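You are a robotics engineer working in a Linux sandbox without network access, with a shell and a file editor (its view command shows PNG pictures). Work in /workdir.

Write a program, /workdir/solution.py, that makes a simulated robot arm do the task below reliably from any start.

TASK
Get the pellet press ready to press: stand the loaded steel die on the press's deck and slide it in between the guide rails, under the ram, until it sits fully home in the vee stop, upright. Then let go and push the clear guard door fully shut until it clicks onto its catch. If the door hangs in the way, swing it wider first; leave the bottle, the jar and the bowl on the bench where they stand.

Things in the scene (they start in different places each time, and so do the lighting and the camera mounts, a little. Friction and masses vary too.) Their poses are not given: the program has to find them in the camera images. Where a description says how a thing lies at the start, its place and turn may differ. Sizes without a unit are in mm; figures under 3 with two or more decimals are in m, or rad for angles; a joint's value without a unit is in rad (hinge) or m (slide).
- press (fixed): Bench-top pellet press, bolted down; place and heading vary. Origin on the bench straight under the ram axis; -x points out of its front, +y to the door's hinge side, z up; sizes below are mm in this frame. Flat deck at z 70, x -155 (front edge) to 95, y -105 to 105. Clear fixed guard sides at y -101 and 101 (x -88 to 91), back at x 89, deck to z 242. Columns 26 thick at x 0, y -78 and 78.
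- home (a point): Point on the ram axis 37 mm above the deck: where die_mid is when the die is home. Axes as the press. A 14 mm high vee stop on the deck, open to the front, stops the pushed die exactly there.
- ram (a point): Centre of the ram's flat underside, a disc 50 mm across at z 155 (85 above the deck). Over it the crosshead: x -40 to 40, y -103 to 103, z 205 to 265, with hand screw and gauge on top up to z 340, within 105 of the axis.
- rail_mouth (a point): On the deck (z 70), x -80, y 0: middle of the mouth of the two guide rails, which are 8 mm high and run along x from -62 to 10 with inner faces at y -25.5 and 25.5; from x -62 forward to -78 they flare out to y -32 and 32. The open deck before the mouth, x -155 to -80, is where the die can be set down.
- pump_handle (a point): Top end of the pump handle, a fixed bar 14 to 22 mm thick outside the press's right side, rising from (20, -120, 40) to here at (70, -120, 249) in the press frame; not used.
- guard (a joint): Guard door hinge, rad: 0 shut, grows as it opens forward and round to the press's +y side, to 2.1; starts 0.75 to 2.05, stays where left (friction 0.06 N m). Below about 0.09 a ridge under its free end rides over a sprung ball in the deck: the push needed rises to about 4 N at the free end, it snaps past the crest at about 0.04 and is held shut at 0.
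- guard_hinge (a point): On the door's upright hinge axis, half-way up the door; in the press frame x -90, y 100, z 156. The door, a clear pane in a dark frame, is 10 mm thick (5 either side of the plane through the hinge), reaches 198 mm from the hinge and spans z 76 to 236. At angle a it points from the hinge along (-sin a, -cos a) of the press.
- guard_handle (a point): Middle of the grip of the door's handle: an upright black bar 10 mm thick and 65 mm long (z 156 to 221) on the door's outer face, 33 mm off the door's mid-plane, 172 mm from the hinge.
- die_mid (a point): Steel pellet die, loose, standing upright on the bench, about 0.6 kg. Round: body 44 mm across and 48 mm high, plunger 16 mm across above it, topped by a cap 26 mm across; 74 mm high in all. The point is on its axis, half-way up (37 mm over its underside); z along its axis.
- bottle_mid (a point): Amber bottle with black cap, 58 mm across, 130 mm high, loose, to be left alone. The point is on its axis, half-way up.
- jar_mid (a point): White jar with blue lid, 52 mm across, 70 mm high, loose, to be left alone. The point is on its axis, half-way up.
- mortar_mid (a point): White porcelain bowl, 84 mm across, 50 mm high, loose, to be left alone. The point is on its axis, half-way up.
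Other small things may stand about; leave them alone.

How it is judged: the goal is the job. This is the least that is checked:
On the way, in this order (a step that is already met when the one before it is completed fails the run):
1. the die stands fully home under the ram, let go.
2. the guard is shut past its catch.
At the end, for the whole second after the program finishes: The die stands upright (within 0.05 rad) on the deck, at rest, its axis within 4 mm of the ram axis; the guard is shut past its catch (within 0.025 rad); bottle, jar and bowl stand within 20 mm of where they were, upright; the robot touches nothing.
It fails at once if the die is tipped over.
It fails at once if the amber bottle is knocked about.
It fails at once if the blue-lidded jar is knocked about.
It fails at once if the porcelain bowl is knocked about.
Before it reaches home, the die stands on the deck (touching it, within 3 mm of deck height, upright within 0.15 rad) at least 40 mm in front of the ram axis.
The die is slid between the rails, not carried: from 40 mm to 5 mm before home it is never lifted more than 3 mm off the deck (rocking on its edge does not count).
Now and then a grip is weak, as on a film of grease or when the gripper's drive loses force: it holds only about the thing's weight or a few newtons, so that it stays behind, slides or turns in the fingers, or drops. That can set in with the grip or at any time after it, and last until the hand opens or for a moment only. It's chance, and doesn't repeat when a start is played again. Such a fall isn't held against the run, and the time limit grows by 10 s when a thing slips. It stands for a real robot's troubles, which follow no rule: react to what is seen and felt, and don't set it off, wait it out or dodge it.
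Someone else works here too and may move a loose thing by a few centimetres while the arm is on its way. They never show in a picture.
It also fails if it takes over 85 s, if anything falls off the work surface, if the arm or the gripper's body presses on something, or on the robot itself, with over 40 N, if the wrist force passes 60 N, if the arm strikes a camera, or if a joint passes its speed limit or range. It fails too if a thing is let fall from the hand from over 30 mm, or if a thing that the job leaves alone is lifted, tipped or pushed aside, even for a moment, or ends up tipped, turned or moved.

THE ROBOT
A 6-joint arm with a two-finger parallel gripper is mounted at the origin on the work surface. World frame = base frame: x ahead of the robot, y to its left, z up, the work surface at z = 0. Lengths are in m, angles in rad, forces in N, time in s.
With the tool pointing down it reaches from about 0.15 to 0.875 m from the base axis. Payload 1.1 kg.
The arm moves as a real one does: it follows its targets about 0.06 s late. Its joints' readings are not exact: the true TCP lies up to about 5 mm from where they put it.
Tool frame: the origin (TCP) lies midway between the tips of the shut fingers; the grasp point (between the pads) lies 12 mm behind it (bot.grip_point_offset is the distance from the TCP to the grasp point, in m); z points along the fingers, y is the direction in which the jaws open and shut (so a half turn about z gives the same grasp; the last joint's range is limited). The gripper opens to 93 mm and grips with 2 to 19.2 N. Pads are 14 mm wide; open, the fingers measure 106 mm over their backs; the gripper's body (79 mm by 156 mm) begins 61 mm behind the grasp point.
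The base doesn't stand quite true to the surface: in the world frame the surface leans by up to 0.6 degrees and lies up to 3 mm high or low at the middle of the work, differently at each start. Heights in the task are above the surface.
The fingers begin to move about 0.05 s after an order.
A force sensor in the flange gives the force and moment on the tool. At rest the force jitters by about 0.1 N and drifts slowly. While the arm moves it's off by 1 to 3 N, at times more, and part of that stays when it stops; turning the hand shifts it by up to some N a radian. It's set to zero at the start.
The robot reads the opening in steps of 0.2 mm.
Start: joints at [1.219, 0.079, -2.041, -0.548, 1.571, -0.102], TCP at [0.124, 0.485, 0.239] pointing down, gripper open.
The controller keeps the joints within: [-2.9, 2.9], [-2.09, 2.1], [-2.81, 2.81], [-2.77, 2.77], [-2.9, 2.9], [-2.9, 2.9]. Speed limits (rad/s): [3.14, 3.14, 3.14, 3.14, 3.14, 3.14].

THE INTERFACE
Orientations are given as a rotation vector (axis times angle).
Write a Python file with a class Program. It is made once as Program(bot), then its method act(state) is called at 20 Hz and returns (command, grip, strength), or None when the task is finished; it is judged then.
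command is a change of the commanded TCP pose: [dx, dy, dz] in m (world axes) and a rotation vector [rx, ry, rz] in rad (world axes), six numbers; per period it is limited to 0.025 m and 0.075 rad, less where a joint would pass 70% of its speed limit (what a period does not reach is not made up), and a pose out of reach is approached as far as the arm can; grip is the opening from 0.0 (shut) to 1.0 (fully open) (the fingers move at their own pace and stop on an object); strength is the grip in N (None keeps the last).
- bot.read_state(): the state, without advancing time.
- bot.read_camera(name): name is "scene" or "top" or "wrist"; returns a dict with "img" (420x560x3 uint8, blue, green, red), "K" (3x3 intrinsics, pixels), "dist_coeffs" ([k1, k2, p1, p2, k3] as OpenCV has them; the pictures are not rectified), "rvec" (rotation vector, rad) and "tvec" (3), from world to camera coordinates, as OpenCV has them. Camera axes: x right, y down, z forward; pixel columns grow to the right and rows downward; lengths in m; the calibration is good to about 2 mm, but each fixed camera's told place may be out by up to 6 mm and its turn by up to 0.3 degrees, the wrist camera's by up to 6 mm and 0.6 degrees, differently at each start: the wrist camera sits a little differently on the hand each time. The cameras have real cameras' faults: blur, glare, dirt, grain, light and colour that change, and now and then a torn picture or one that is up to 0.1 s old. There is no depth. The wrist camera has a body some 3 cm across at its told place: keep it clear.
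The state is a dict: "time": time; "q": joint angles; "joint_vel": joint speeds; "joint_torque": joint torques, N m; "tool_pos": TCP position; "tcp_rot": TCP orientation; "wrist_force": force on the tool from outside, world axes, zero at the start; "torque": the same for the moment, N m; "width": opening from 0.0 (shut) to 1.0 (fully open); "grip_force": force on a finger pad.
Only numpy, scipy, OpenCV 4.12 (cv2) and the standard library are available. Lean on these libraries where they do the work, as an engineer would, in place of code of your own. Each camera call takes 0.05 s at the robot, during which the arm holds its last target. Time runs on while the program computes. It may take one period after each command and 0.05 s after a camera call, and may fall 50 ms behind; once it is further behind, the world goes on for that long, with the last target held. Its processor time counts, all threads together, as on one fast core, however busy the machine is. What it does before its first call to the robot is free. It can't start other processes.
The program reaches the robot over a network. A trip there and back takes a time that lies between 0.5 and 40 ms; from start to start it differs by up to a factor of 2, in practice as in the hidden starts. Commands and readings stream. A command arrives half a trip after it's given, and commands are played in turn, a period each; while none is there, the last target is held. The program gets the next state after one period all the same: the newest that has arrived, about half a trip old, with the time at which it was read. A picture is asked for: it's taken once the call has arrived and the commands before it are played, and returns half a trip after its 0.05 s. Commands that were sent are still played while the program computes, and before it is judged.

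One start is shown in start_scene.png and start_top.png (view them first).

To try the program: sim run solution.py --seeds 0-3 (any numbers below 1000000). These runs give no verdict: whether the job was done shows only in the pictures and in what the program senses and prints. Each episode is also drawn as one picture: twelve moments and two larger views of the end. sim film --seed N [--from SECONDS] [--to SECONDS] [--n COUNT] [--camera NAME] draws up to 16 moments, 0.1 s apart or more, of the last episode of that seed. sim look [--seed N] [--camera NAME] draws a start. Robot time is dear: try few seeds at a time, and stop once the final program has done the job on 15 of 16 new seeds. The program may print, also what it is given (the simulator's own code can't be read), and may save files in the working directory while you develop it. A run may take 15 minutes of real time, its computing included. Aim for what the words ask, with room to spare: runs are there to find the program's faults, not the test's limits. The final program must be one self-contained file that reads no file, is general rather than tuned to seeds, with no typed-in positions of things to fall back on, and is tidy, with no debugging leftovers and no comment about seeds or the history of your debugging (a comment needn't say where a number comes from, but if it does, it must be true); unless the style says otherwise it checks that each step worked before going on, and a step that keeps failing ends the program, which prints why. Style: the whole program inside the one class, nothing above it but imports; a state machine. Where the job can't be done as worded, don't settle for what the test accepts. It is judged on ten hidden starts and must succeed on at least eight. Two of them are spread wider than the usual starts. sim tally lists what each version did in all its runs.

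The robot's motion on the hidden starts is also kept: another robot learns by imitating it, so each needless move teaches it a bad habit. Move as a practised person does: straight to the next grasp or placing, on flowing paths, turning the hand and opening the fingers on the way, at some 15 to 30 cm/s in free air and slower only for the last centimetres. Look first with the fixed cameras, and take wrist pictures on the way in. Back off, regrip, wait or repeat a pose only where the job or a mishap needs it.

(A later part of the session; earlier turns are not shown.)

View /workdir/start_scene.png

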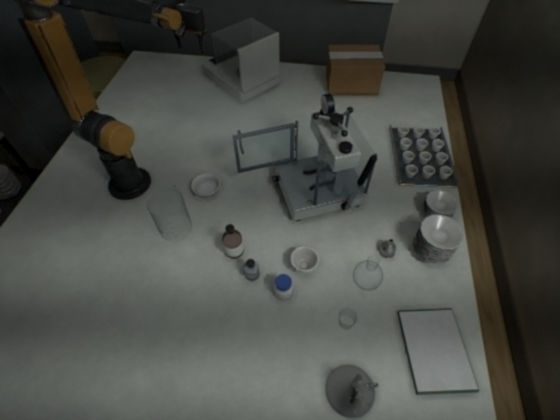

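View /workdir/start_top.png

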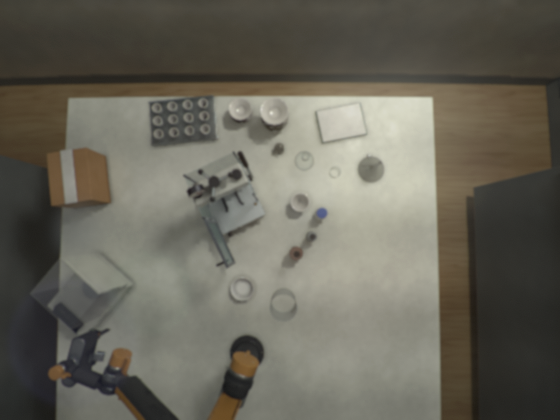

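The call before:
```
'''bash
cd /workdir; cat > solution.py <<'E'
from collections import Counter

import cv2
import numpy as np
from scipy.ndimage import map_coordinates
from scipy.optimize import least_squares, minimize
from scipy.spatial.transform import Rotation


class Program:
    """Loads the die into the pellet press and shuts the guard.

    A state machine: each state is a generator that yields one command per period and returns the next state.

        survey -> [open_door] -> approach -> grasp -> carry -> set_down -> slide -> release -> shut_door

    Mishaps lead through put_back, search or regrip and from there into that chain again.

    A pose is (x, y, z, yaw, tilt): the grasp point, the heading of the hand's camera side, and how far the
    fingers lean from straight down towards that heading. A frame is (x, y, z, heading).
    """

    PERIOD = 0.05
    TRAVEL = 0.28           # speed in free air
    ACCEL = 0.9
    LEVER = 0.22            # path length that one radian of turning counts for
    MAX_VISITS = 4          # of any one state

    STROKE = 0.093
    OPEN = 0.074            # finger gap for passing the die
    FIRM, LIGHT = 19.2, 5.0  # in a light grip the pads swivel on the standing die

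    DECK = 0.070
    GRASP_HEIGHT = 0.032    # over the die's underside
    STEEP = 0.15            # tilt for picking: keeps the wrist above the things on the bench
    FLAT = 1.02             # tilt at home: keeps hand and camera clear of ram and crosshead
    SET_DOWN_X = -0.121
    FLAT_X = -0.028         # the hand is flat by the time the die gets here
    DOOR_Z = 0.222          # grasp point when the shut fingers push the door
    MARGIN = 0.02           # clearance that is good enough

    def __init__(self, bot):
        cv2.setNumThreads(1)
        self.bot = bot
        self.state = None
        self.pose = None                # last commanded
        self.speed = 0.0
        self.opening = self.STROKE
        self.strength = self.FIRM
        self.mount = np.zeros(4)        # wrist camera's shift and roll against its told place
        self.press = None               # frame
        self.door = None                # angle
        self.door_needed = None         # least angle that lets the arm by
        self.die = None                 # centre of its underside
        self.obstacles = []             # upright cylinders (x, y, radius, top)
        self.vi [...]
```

View /workdir/a.png

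View /workdir/b.png

```text
mount [ 0.002   0.0031 -0.0001 -0.0051] 0.6323529411764706
mount [-0.0037  0.0018  0.0001 -0.004 ] 0.7794117647058824
mount [0.0015 0.0033 0.0019 0.0062] 0.7794117647058824
mount [ 0.0005 -0.0001 -0.0023 -0.0012] 0.6029411764705882
mount [ 0.0002 -0.003   0.0041 -0.0073] 0.9117647058823529
mount [ 0.0019 -0.0054  0.0014  0.0041] 0.8529411764705882
mount [ 0.0022  0.0006 -0.0043 -0.0025] 0.8088235294117647
mount [-0.0014  0.     -0.0013 -0.0034] 0.8529411764705882
mount [-0.0015  0.0011 -0.0007  0.008 ] 0.7941176470588235
mount [ 0.0029 -0.0002 -0.0017  0.0006] 0.7205882352941176
mount [-0.0036  0.0019  0.0033 -0.0053] 0.9117647058823529
mount [0.0022 0.0034 0.0028 0.003 ] 0.9264705882352942
mount [ 0.     -0.0016 -0.0044  0.0009] 0.8676470588235294
mount [ 0.0037  0.0001 -0.0029  0.0042] 0.8088235294117647
mount [ 0.0018  0.002  -0.0004 -0.002 ] 0.9264705882352942
mount [-0.005  -0.0005 -0.0042 -0.001 ] 0.8529411764705882
mount [-0.0005  0.0032 -0.0024  0.0025] 0.8676470588235294
mount [-0.0002 -0.0032 -0.0049  0.0086] 0.8382352941176471
mount [ 0.0015  0.0038 -0.0029  0.0024] 0.7205882352941176
mount [-0.0026  0.0009  0.0006  0.0058] 0.8823529411764706
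mount [ 0.0006 -0.0003 -0.0026 -0.0024] 0.8970588235294118
mount [ 0.0008 -0.0021 -0.0025  0.0035] 0.8235294117647058
mount [ 0.0012  0.0008  0.0021 -0.001 ] 0.8088235294117647
mount [ 0.0013  0.002  -0.0049  0.0058] 0.8382352941176471
0.07270503044128418
mount [-0.0015  0.0011 -0.0007  0.008 ] 0.7941176470588235
2 die [ 0.4405 -0.391  -0.0004] [ 0.0532  0.0221 -0.1058] 0.7671232876712328 0.12805628776550293
3 die [ 0.4412 -0.3909 -0.0024] [ 0.03    0.0207 -0.058 ] 0.796875 0.1274089813232422
4 die [ 0.4468 -0.3965 -0.0023] [ 0.0089  0.0133 -0.0021] 0.7 0.1263279914855957
6 die [0.5715 0.0755 0.0942] [ 0.01    0.0038 -0.0028] 0.7592592592592593 0.12252616882324219
rails [-0.0052  0.0092 -0.0016  0.0082] 0.8260869565217391
    [-0.1043 -0.0084  0.0996] 0.04290652275085449
8 die [0.574  0.0755 0.0673] [ 0.0091  0.0035 -0.0017] 0.7222222222222222 0.13144230842590332
rails [-0.0064  0.0086 -0.0011  0.0075] 0.78125
    [-0.1006 -0.0093  0.0721] 0.034079551696777344
9 die [0.5733 0.0751 0.0682] [ 0.0096  0.0035 -0.0005] 0.8 0.07050108909606934
rails [-0.0062  0.0081  0.0001  0.005 ] 0.7285714285714285
    [-0.1015 -0.0091  0.0718] 0.020375967025756836
11 die [0.5977 0.0886 0.0772] [0.003  0.0019 0.0059] 0.59375 0.07662272453308105
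rails [-0.0051  0.0086 -0.      0.0452] 0.7407407407407407
    [-0.0752 -0.0021  0.0809] 0.01720738410949707
13 die [0.602  0.0944 0.072 ] [-0.0078  0.0066 -0.0024] 0.5151515151515151 0.06750178337097168
rails [-0.0057  0.0081 -0.0002 -0.0042] 0.8666666666666667
    [-0.0682 -0.0015  0.0759] 0.016312837600708008
```

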